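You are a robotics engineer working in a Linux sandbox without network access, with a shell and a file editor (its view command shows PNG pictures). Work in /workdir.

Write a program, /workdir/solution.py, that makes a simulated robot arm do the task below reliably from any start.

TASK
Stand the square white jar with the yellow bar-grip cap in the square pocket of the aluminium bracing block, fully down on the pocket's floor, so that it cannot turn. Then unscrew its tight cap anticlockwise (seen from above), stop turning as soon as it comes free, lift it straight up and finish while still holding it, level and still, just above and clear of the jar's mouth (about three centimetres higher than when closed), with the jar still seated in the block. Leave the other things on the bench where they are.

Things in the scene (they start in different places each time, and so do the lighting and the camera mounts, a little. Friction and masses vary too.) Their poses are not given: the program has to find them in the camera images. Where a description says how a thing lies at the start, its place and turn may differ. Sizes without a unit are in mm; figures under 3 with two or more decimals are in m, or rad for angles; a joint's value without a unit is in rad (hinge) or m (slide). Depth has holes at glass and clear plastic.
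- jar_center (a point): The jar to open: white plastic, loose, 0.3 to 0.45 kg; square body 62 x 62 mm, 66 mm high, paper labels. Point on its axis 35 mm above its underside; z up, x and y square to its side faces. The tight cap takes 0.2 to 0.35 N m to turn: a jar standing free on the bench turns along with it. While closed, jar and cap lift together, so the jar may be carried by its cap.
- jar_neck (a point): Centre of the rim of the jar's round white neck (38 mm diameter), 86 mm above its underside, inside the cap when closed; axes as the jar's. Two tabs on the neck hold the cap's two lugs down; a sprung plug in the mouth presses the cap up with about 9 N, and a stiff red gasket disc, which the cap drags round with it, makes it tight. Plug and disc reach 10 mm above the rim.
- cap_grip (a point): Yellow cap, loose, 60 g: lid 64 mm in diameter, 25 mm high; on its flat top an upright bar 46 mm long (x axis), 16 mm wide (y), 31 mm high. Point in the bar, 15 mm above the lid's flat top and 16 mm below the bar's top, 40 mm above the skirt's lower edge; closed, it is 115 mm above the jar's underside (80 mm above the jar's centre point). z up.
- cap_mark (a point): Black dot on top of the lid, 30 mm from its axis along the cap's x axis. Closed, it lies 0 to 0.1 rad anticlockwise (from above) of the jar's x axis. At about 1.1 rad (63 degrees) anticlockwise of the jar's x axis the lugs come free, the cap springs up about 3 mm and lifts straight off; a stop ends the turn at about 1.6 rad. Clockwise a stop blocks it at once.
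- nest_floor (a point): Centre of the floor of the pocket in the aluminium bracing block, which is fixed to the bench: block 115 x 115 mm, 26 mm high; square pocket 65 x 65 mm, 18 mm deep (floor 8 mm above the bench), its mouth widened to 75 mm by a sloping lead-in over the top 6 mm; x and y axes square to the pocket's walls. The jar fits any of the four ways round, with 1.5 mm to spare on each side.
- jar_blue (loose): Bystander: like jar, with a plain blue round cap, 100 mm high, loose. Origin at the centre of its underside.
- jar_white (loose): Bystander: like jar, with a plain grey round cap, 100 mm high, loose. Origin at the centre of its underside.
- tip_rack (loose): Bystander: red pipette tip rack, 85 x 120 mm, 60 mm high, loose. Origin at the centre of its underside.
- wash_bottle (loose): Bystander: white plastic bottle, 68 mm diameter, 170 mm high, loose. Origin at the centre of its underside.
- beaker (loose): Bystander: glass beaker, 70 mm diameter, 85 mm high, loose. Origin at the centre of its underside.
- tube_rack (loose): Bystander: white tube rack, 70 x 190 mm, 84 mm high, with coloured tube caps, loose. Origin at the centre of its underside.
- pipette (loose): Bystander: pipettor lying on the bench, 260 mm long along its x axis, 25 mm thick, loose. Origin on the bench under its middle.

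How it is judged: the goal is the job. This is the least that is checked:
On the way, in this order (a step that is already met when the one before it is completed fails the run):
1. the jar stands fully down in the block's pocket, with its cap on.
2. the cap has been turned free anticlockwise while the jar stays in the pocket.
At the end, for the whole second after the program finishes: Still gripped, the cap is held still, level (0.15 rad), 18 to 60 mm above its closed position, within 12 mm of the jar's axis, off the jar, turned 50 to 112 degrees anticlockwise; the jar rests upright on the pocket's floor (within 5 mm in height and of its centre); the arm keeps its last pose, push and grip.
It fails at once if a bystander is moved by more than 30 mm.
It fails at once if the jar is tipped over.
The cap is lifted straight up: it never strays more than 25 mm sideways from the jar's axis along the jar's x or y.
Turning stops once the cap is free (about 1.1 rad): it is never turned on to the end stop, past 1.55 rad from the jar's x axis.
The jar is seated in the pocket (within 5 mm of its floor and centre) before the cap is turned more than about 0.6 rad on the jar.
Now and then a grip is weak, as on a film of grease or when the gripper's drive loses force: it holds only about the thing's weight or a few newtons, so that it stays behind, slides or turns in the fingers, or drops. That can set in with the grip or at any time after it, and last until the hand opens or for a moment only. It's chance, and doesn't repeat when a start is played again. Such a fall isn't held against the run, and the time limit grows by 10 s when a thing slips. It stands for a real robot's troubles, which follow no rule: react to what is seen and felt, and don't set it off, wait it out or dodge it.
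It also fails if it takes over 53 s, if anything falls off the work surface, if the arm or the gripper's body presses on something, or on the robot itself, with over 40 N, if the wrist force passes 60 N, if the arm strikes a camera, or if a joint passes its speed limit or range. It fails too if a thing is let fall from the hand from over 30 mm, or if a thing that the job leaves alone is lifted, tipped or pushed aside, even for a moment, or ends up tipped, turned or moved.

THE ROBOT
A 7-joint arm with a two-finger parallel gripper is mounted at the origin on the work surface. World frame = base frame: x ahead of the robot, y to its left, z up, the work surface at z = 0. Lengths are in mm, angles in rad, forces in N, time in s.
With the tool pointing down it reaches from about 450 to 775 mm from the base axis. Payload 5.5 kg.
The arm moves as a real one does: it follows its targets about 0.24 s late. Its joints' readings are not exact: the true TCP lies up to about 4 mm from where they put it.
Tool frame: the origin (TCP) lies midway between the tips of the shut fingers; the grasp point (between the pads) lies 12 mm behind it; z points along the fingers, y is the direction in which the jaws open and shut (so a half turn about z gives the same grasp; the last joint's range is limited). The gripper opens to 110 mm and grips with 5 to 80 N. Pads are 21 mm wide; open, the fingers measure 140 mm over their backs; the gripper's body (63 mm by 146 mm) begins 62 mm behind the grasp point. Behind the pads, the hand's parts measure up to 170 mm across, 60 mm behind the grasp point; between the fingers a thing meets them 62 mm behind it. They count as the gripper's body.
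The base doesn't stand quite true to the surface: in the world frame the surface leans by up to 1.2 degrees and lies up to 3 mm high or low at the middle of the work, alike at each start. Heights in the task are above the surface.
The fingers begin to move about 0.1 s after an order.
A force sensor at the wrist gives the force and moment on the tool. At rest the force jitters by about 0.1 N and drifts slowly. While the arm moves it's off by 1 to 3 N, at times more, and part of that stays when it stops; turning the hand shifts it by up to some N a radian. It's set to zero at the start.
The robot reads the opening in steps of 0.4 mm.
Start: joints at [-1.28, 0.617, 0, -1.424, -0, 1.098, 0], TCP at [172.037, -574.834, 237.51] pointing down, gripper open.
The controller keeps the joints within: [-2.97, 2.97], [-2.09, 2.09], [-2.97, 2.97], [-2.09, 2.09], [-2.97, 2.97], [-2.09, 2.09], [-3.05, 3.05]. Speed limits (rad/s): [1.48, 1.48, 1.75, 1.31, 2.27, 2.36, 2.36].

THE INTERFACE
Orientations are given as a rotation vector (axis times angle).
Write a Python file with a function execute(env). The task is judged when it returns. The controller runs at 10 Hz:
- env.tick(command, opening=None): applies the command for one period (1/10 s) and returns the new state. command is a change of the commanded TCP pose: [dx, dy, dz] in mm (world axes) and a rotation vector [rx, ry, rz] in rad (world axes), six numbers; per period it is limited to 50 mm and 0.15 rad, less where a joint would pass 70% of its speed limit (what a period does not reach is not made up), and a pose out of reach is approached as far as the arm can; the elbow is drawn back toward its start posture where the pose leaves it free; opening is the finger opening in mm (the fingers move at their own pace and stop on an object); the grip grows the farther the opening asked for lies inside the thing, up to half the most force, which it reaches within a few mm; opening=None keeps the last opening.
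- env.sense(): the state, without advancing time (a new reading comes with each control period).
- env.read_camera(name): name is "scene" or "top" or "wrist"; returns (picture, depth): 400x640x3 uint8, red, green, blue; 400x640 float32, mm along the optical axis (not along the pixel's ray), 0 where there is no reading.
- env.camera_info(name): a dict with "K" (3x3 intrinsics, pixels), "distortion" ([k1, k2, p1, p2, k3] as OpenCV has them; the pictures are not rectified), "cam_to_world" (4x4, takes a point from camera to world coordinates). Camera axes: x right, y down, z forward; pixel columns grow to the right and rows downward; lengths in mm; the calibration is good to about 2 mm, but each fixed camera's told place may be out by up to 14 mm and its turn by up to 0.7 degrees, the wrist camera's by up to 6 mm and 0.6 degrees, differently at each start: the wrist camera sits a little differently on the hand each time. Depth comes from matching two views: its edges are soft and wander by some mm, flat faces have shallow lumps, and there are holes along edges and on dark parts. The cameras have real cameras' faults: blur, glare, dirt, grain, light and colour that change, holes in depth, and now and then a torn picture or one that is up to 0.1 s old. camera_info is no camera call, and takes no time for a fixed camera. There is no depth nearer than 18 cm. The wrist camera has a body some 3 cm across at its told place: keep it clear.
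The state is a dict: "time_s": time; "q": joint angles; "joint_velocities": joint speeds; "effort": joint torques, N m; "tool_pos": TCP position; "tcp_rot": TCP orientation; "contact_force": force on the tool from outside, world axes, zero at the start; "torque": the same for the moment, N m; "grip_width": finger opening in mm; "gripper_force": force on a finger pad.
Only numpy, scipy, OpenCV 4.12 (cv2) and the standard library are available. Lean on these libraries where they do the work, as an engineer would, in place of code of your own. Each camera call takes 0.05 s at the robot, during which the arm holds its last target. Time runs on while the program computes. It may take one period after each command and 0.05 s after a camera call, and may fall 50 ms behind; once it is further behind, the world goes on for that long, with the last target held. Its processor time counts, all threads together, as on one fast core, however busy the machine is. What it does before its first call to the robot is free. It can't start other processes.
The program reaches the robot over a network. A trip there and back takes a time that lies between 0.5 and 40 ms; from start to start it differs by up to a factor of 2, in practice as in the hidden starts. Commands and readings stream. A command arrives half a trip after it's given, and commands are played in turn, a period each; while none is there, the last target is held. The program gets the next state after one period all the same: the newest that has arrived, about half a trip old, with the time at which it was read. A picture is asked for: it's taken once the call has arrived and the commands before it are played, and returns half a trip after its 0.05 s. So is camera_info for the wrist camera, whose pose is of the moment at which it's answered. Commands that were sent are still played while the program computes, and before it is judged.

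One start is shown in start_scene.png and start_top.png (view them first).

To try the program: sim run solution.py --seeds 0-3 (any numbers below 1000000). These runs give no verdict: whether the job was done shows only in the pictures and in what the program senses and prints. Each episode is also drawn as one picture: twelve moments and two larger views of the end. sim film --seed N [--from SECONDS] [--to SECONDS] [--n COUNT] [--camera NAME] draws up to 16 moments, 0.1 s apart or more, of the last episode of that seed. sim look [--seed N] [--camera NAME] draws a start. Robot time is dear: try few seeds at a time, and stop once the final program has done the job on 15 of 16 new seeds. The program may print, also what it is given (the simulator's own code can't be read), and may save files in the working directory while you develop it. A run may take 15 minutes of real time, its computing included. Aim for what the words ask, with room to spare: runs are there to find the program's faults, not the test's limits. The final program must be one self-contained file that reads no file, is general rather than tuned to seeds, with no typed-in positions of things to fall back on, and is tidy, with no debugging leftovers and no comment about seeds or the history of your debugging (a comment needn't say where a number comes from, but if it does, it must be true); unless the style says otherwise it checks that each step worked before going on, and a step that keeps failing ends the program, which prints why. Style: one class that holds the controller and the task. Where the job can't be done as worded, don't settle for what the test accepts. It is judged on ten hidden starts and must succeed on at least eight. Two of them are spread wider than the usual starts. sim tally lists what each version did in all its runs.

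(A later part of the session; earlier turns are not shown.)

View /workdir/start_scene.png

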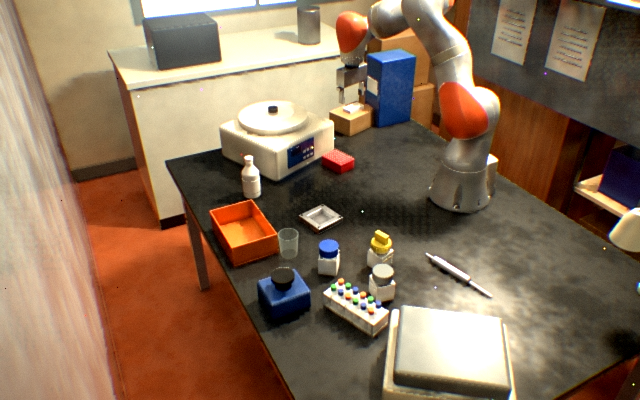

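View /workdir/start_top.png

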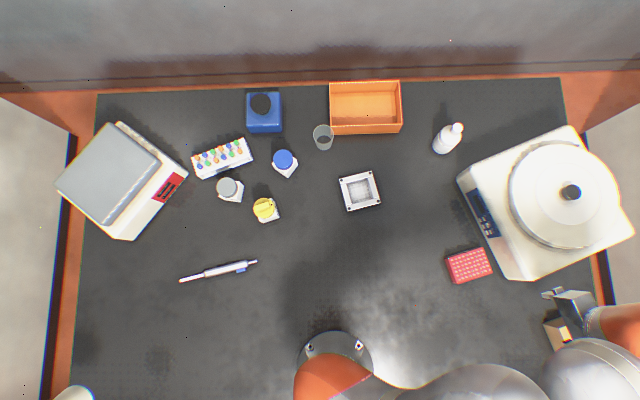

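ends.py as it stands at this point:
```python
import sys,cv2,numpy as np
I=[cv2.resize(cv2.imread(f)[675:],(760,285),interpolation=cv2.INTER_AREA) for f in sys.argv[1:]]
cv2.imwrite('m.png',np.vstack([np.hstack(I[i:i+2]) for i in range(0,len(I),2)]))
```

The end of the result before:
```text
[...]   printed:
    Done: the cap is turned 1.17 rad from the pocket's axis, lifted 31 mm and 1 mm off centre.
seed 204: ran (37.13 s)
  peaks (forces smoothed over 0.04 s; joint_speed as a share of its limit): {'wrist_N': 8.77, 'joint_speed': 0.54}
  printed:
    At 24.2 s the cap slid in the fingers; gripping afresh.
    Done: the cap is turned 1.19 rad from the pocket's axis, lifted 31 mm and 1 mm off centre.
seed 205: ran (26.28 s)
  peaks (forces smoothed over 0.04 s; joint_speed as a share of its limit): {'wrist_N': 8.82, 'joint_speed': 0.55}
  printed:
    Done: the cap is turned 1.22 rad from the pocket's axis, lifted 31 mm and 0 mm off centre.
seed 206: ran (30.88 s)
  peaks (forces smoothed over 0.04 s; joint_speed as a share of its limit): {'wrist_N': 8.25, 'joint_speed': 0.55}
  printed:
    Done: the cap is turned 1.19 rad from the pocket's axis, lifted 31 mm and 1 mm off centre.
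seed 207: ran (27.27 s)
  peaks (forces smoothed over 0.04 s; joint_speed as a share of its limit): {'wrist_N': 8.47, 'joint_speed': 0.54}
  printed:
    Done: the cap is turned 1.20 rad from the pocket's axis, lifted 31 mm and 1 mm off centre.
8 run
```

```bash
cd /workdir; sim film --seed 204 --from 20.5 --to 32 --n 16 --camera wrist; cp $(ls -t pics/part*204.png|head -1) m2.png; python3 ends.py pics/film_*_20[0-7].png
```

View /workdir/m2.png

View /workdir/m.png

```text
picture: /workdir/pics/part_3_204.png
```

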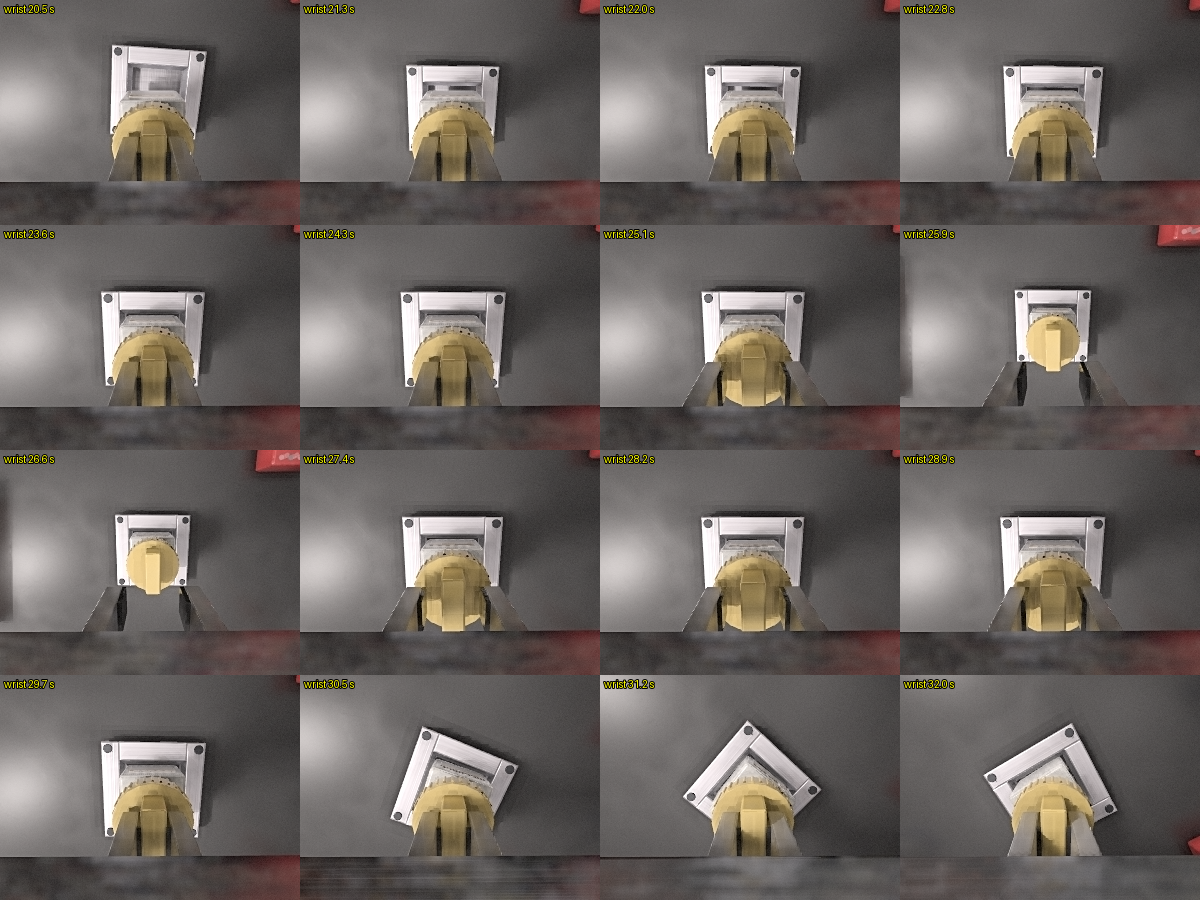

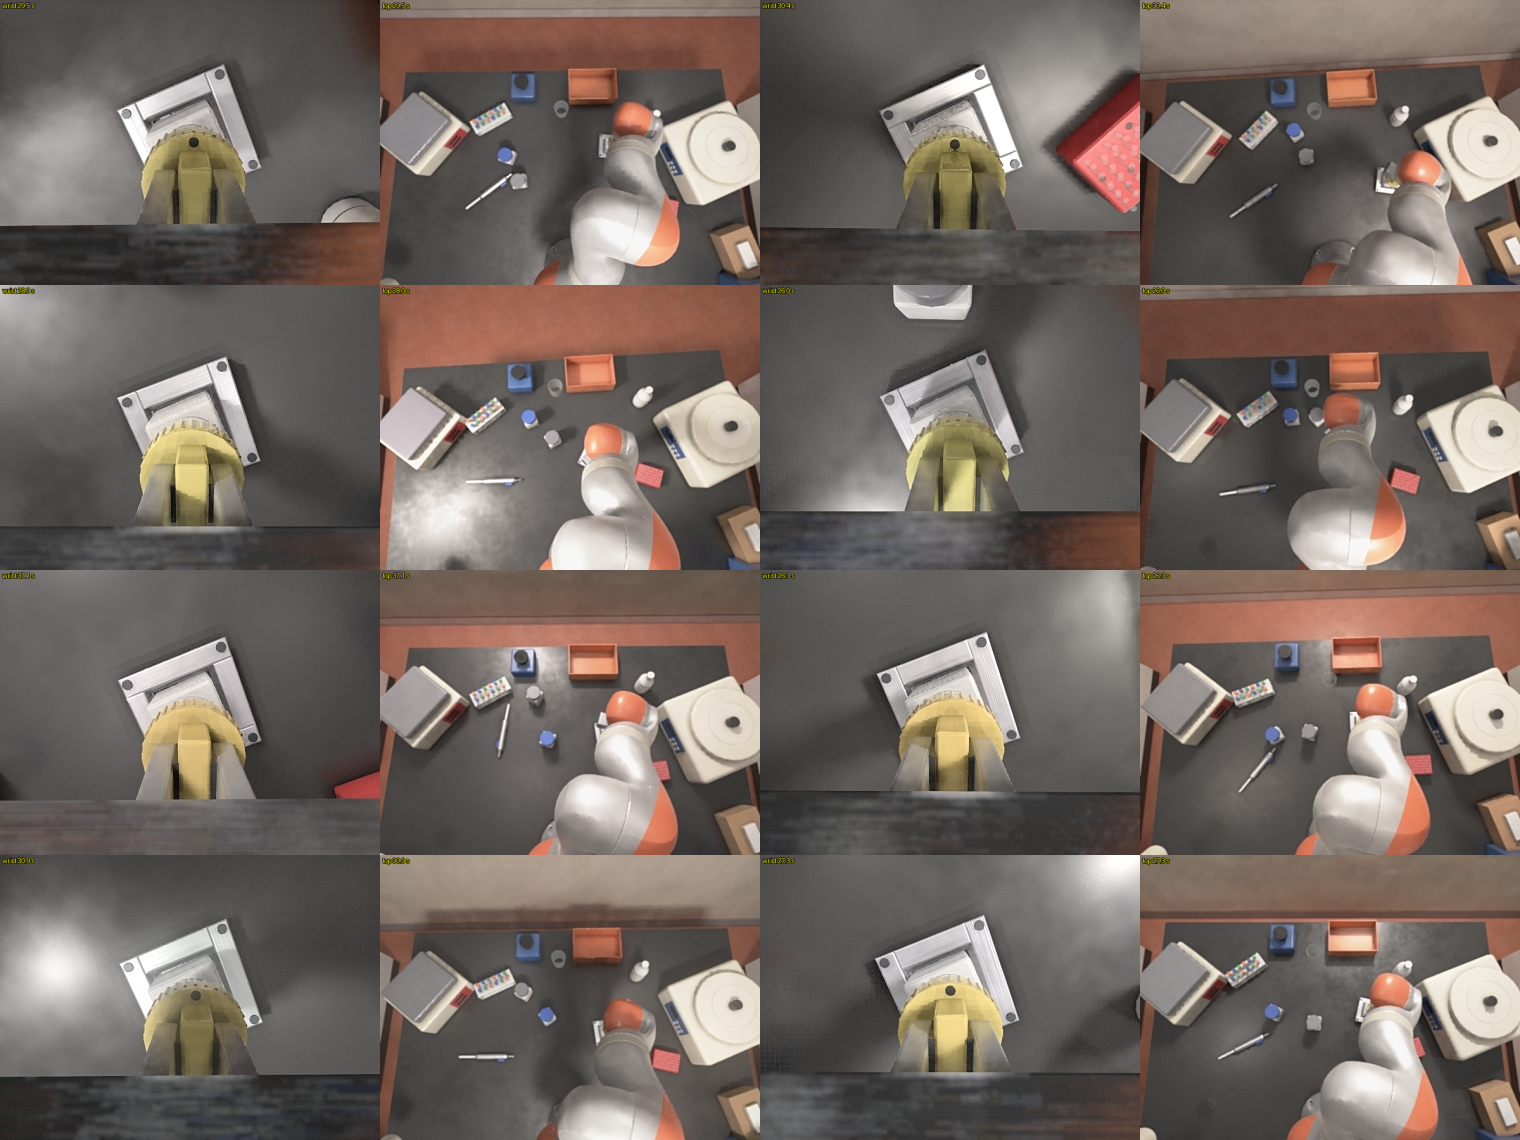

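```bash
cd /workdir; sim run solution.py --seeds 208-215 | grep -v drawn; python3 ends.py pics/film_*_20[89].png pics/film_*_21[0-5].png
python3 - <<'E'
import cv2,glob,numpy as np
o=[]
for s in range(200,216):
    im=cv2.imread(glob.glob(f'pics/film_*_{s}.png')[0]);a=im[:225,:300];b=im[450:675,900:]
    g=lambda x:cv2.cvtColor(x,cv2.COLOR_BGR2GRAY)
    o.append(cv2.resize(np.dstack([g(a),g(a),g(b)])[60:190,70:260],None,fx=2,fy=2))
cv2.imwrite('m2.png',np.vstack([np.hstack(o[i:i+4]) for i in range(0,16,4)]))
E
```

View /workdir/m.png

View /workdir/m2.png

```text
seed 208: ran (37.85 s)
  peaks (forces smoothed over 0.04 s; joint_speed as a share of its limit): {'wrist_N': 11.08, 'joint_speed': 0.54}
  printed:
    At 12.2 s the grip is weak; opening and closing again.
    At 23.7 s the jar did not come to rest at the height of the pocket's floor; gripping afresh.
    Done: the cap is turned 1.20 rad from the pocket's axis, lifted 31 mm and 1 mm off centre.
seed 209: ran (27.32 s)
  peaks (forces smoothed over 0.04 s; joint_speed as a share of its limit): {'wrist_N': 8.71, 'joint_speed': 0.53}
  printed:
    Done: the cap is turned 1.18 rad from the pocket's axis, lifted 31 mm and 0 mm off centre.
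seed 210: ran (28.72 s)
  peaks (forces smoothed over 0.04 s; joint_speed as a share of its limit): {'wrist_N': 8.51, 'joint_speed': 0.53}
  printed:
    Done: the cap is turned 1.19 rad from the pocket's axis, lifted 31 mm and 1 mm off centre.
seed 211: ran (25.15 s)
  peaks (forces smoothed over 0.04 s; joint_speed as a share of its limit): {'wrist_N': 9.06, 'joint_speed': 0.54}
  printed:
    Done: the cap is turned 1.18 rad from the pocket's axis, lifted 31 mm and 0 mm off centre.
seed 212: ran (43.37 s)
  peaks (forces smoothed over 0.04 s; joint_speed as a share of its limit): {'wrist_N': 9.0, 'joint_speed': 0.54}
  printed:
    At 20.6 s the cap slid in the fingers; gripping afresh.
    Done: the cap is turned 1.20 rad from the pocket's axis, lifted 31 mm and 0 mm off centre.
seed 213: ran (27.81 s)
  peaks (forces smoothed over 0.04 s; joint_speed as a share of its limit): {'wrist_N': 8.22, 'joint_speed': 0.55}
  printed:
    Done: the cap is turned 1.19 rad from the pocket's axis, lifted 31 mm and 1 mm off centre.
seed 214: ran (43.24 s)
  peaks (forces smoothed over 0.04 s; joint_speed as a share of its limit): {'wrist_N': 8.98, 'joint_speed': 0.55}
  printed:
    At 20.1 s the cap slid in the fingers; gripping afresh.
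    Done: the cap is turned 1.17 rad from the pocket's axis, lifted 31 mm and 1 mm off centre.
seed 215: ran (25.34 s)
  peaks (forces smoothed over 0.04 s; joint_speed as a share of its limit): {'wrist_N': 8.8, 'joint_speed': 0.55}
  printed:
    Done: the cap is turned 1.20 rad from the pocket's axis, lifted 31 mm and 1 mm off centre.
8 run
```

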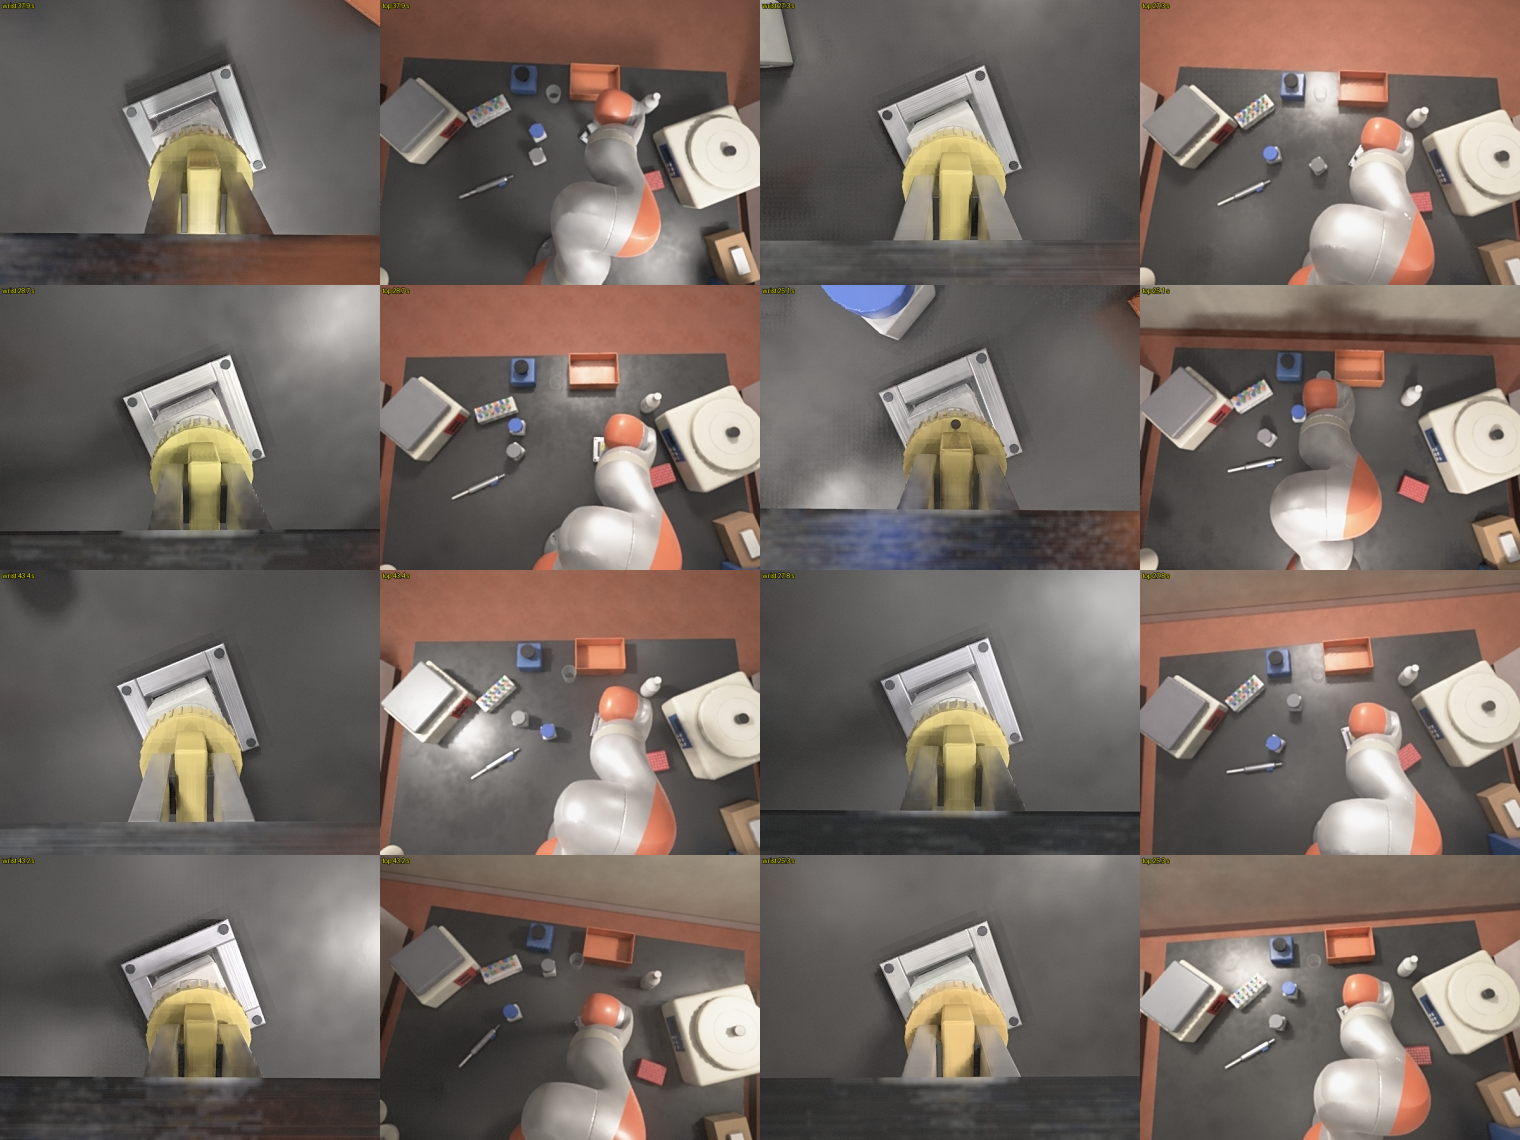

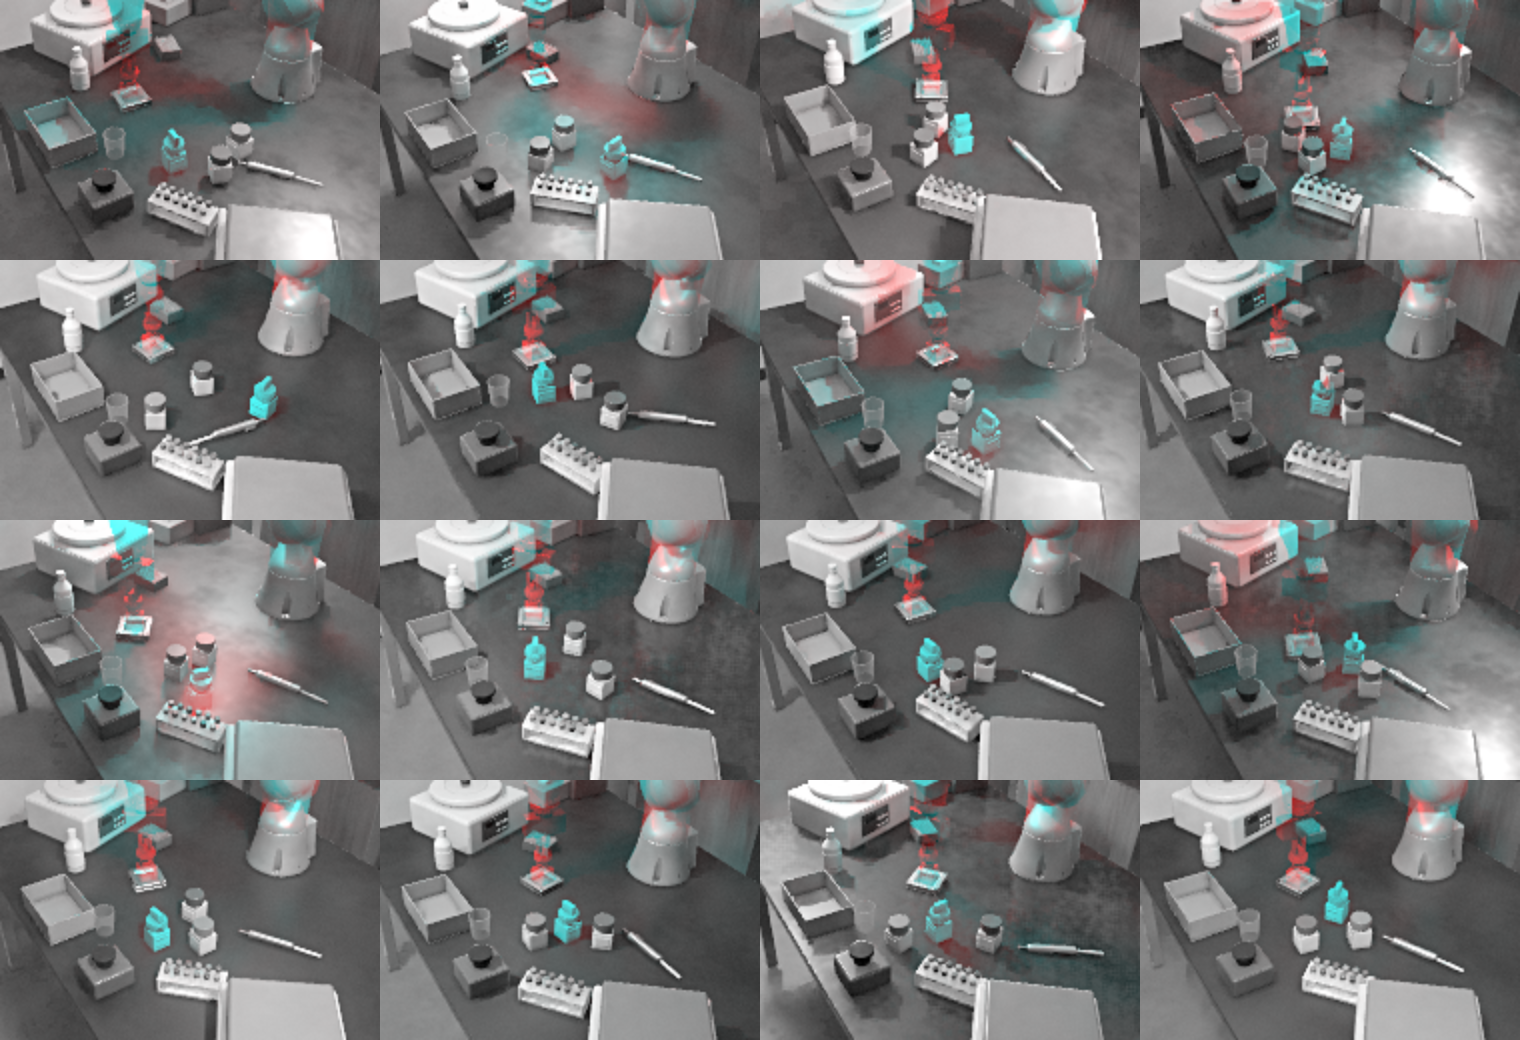

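```bash
cd /workdir; sim film --seed 212 --from 13 --to 20.5 --n 8 --camera wrist; sim film --seed 214 --from 13 --to 20 --n 8 --camera wrist; sim film --seed 208 --from 13.5 --to 24 --n 8 --camera wrist; python3 -c "
import cv2,glob,numpy as np
cv2.imwrite('m.png',np.vstack([cv2.imread(glob.glob(f'pics/part*_{s}.png')[0]) for s in (212,214,208)]))"; sim tally | tail -20; rm -f run.py ed.py a.py b.py; grep -n -i "seed\|debug" solution.py; awk 'length>120' solution.py
```

View /workdir/m.png

```text
picture: /workdir/pics/part_4_212.png
picture: /workdir/pics/part_5_214.png
picture: /workdir/pics/part_6_208.png
versions 1-2: 4 runs
version 3, run.py: 1 runs, on seeds 3; peak wrist force 10 N, highest fall 1 mm, largest shift of a thing to be left alone 0 mm
version 4, run.py: 3 runs, on seeds 4-6; peak wrist force 10 N, highest fall 14 mm, largest shift of a thing to be left alone 0 mm
version 5, run.py: 4 runs, on seeds 6-9; peak wrist force 9 N, highest fall 0 mm, largest shift of a thing to be left alone 0 mm
version 6, run.py: 1 runs, on seeds 10; peak wrist force 10 N, highest fall 7 mm, largest shift of a thing to be left alone 0 mm
version 7, run.py: 1 runs, on seeds 11; peak wrist force 18 N, highest fall 4 mm, largest shift of a thing to be left alone 0 mm
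version 8, run.py: 1 runs, on seeds 11; peak wrist force 10 N, highest fall 5 mm, largest shift of a thing to be left alone 0 mm
version 9, run.py: 1 runs, on seeds 12; peak wrist force 8 N, highest fall 0 mm, largest shift of a thing to be left alone 0 mm
version 10, run.py: 1 runs, on seeds 11; peak wrist force 11 N, highest fall 2 mm, largest shift of a thing to be left alone 0 mm
version 11, run.py: 1 runs, on seeds 13; peak wrist force 42 N, highest fall 9 mm, largest shift of a thing to be left alone 0 mm
version 12, solution.py: 8 runs, on seeds 100-107; peak wrist force 9 N, highest fall 0 mm, largest shift of a thing to be left alone 0 mm
version 13, run.py: 1 runs, on seeds 105; peak wrist force 8 N, highest fall 0 mm, largest shift of a thing to be left alone 0 mm
version 14, solution.py as it stands: 16 runs, on seeds 200-215; peak wrist force 11 N, highest fall 2 mm, largest shift of a thing to be left alone 0 mm
```

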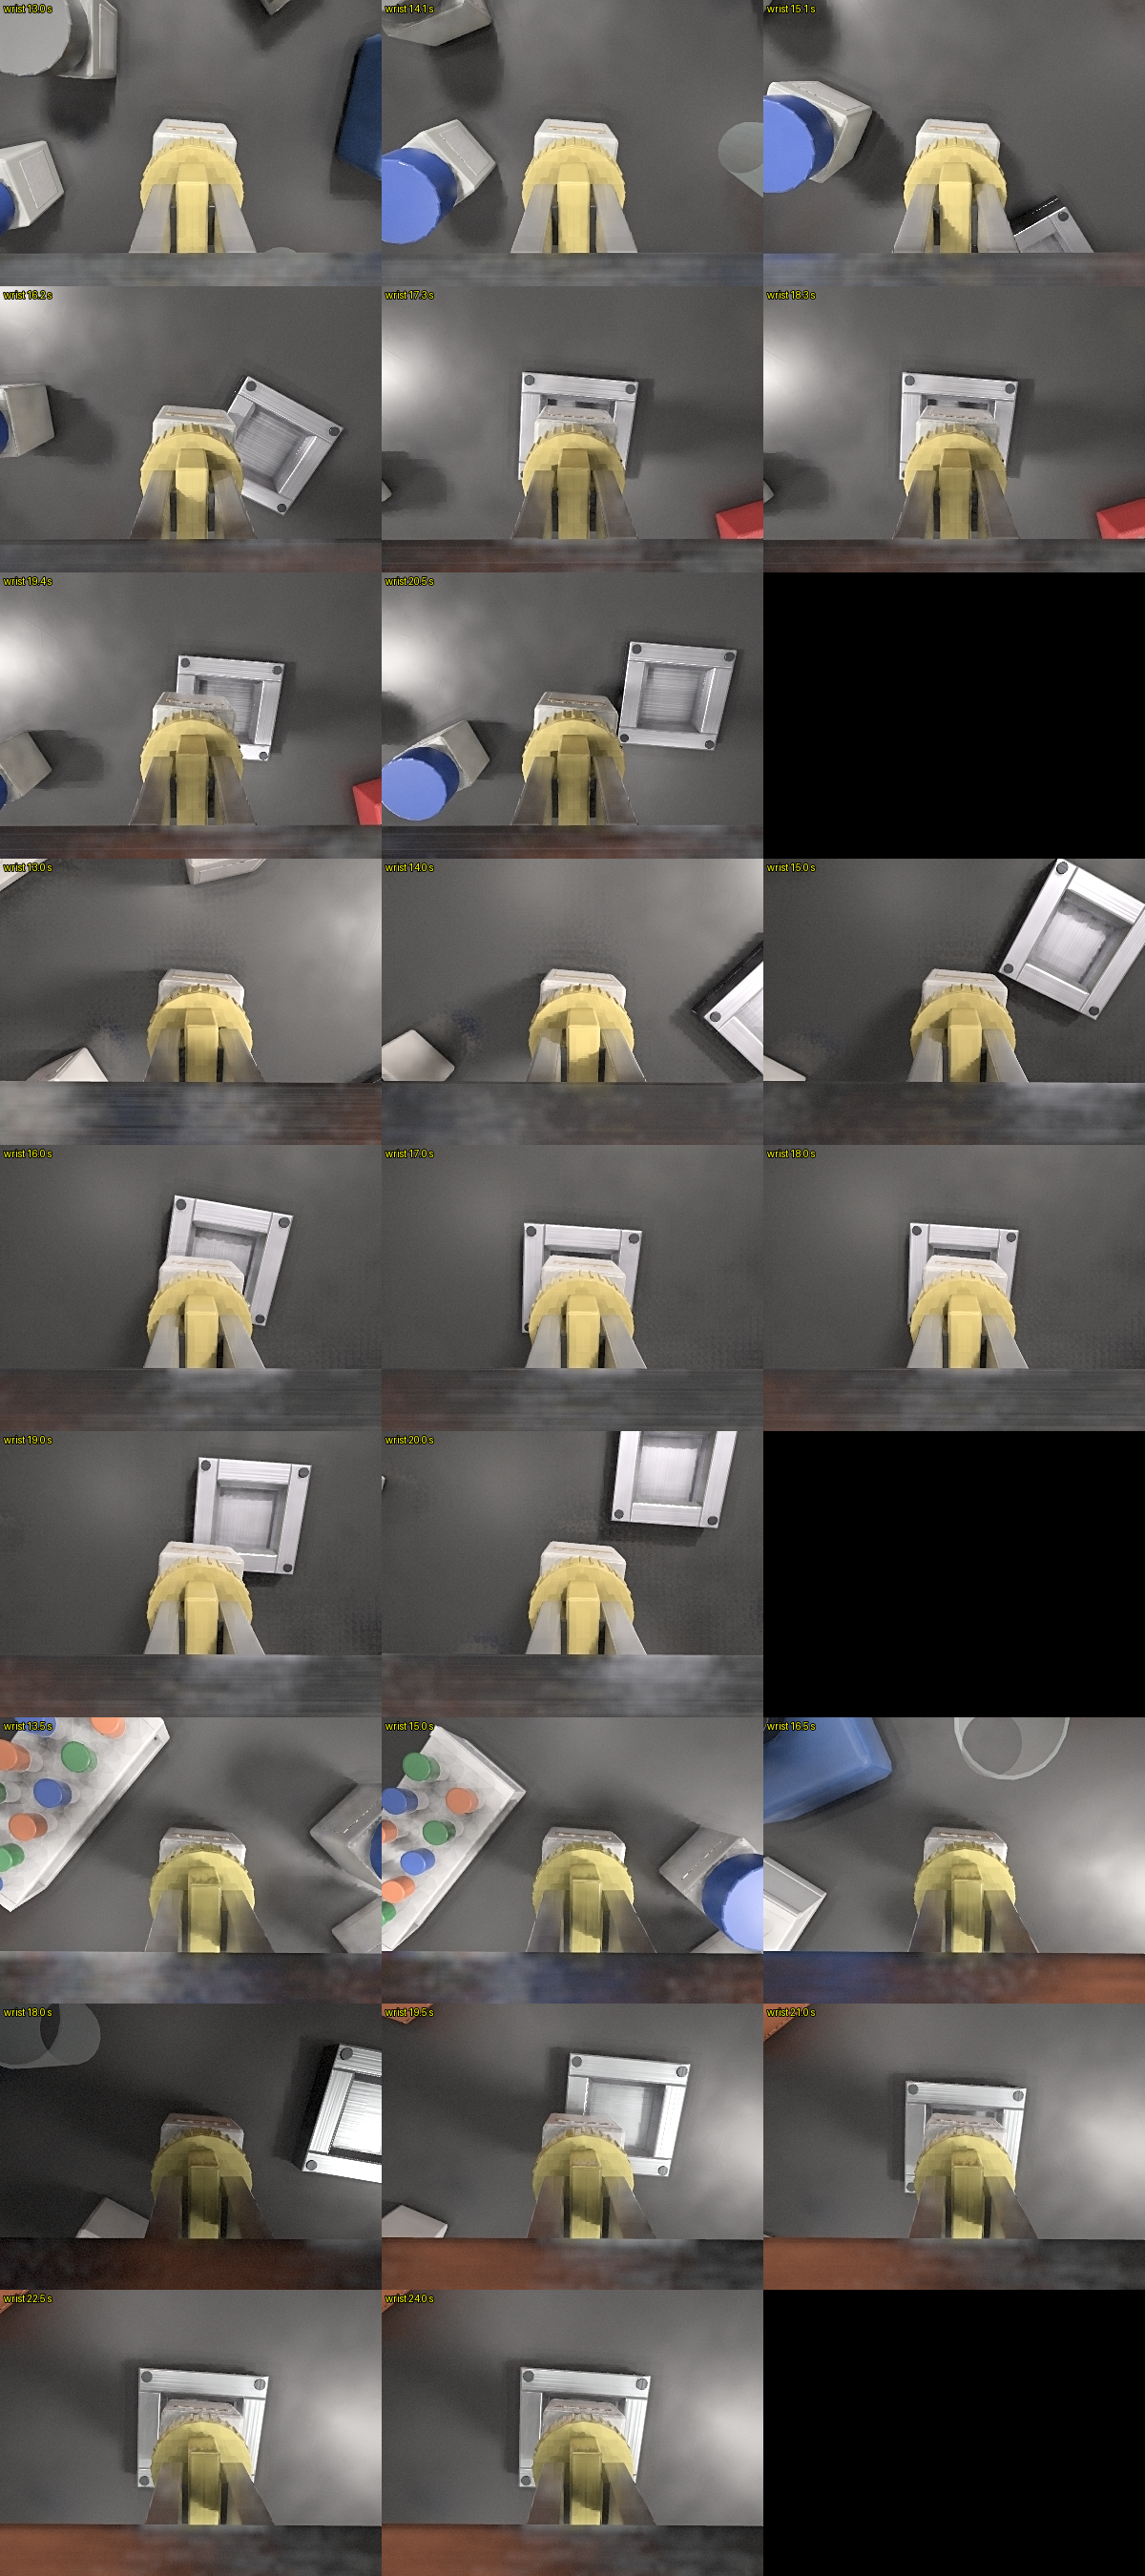

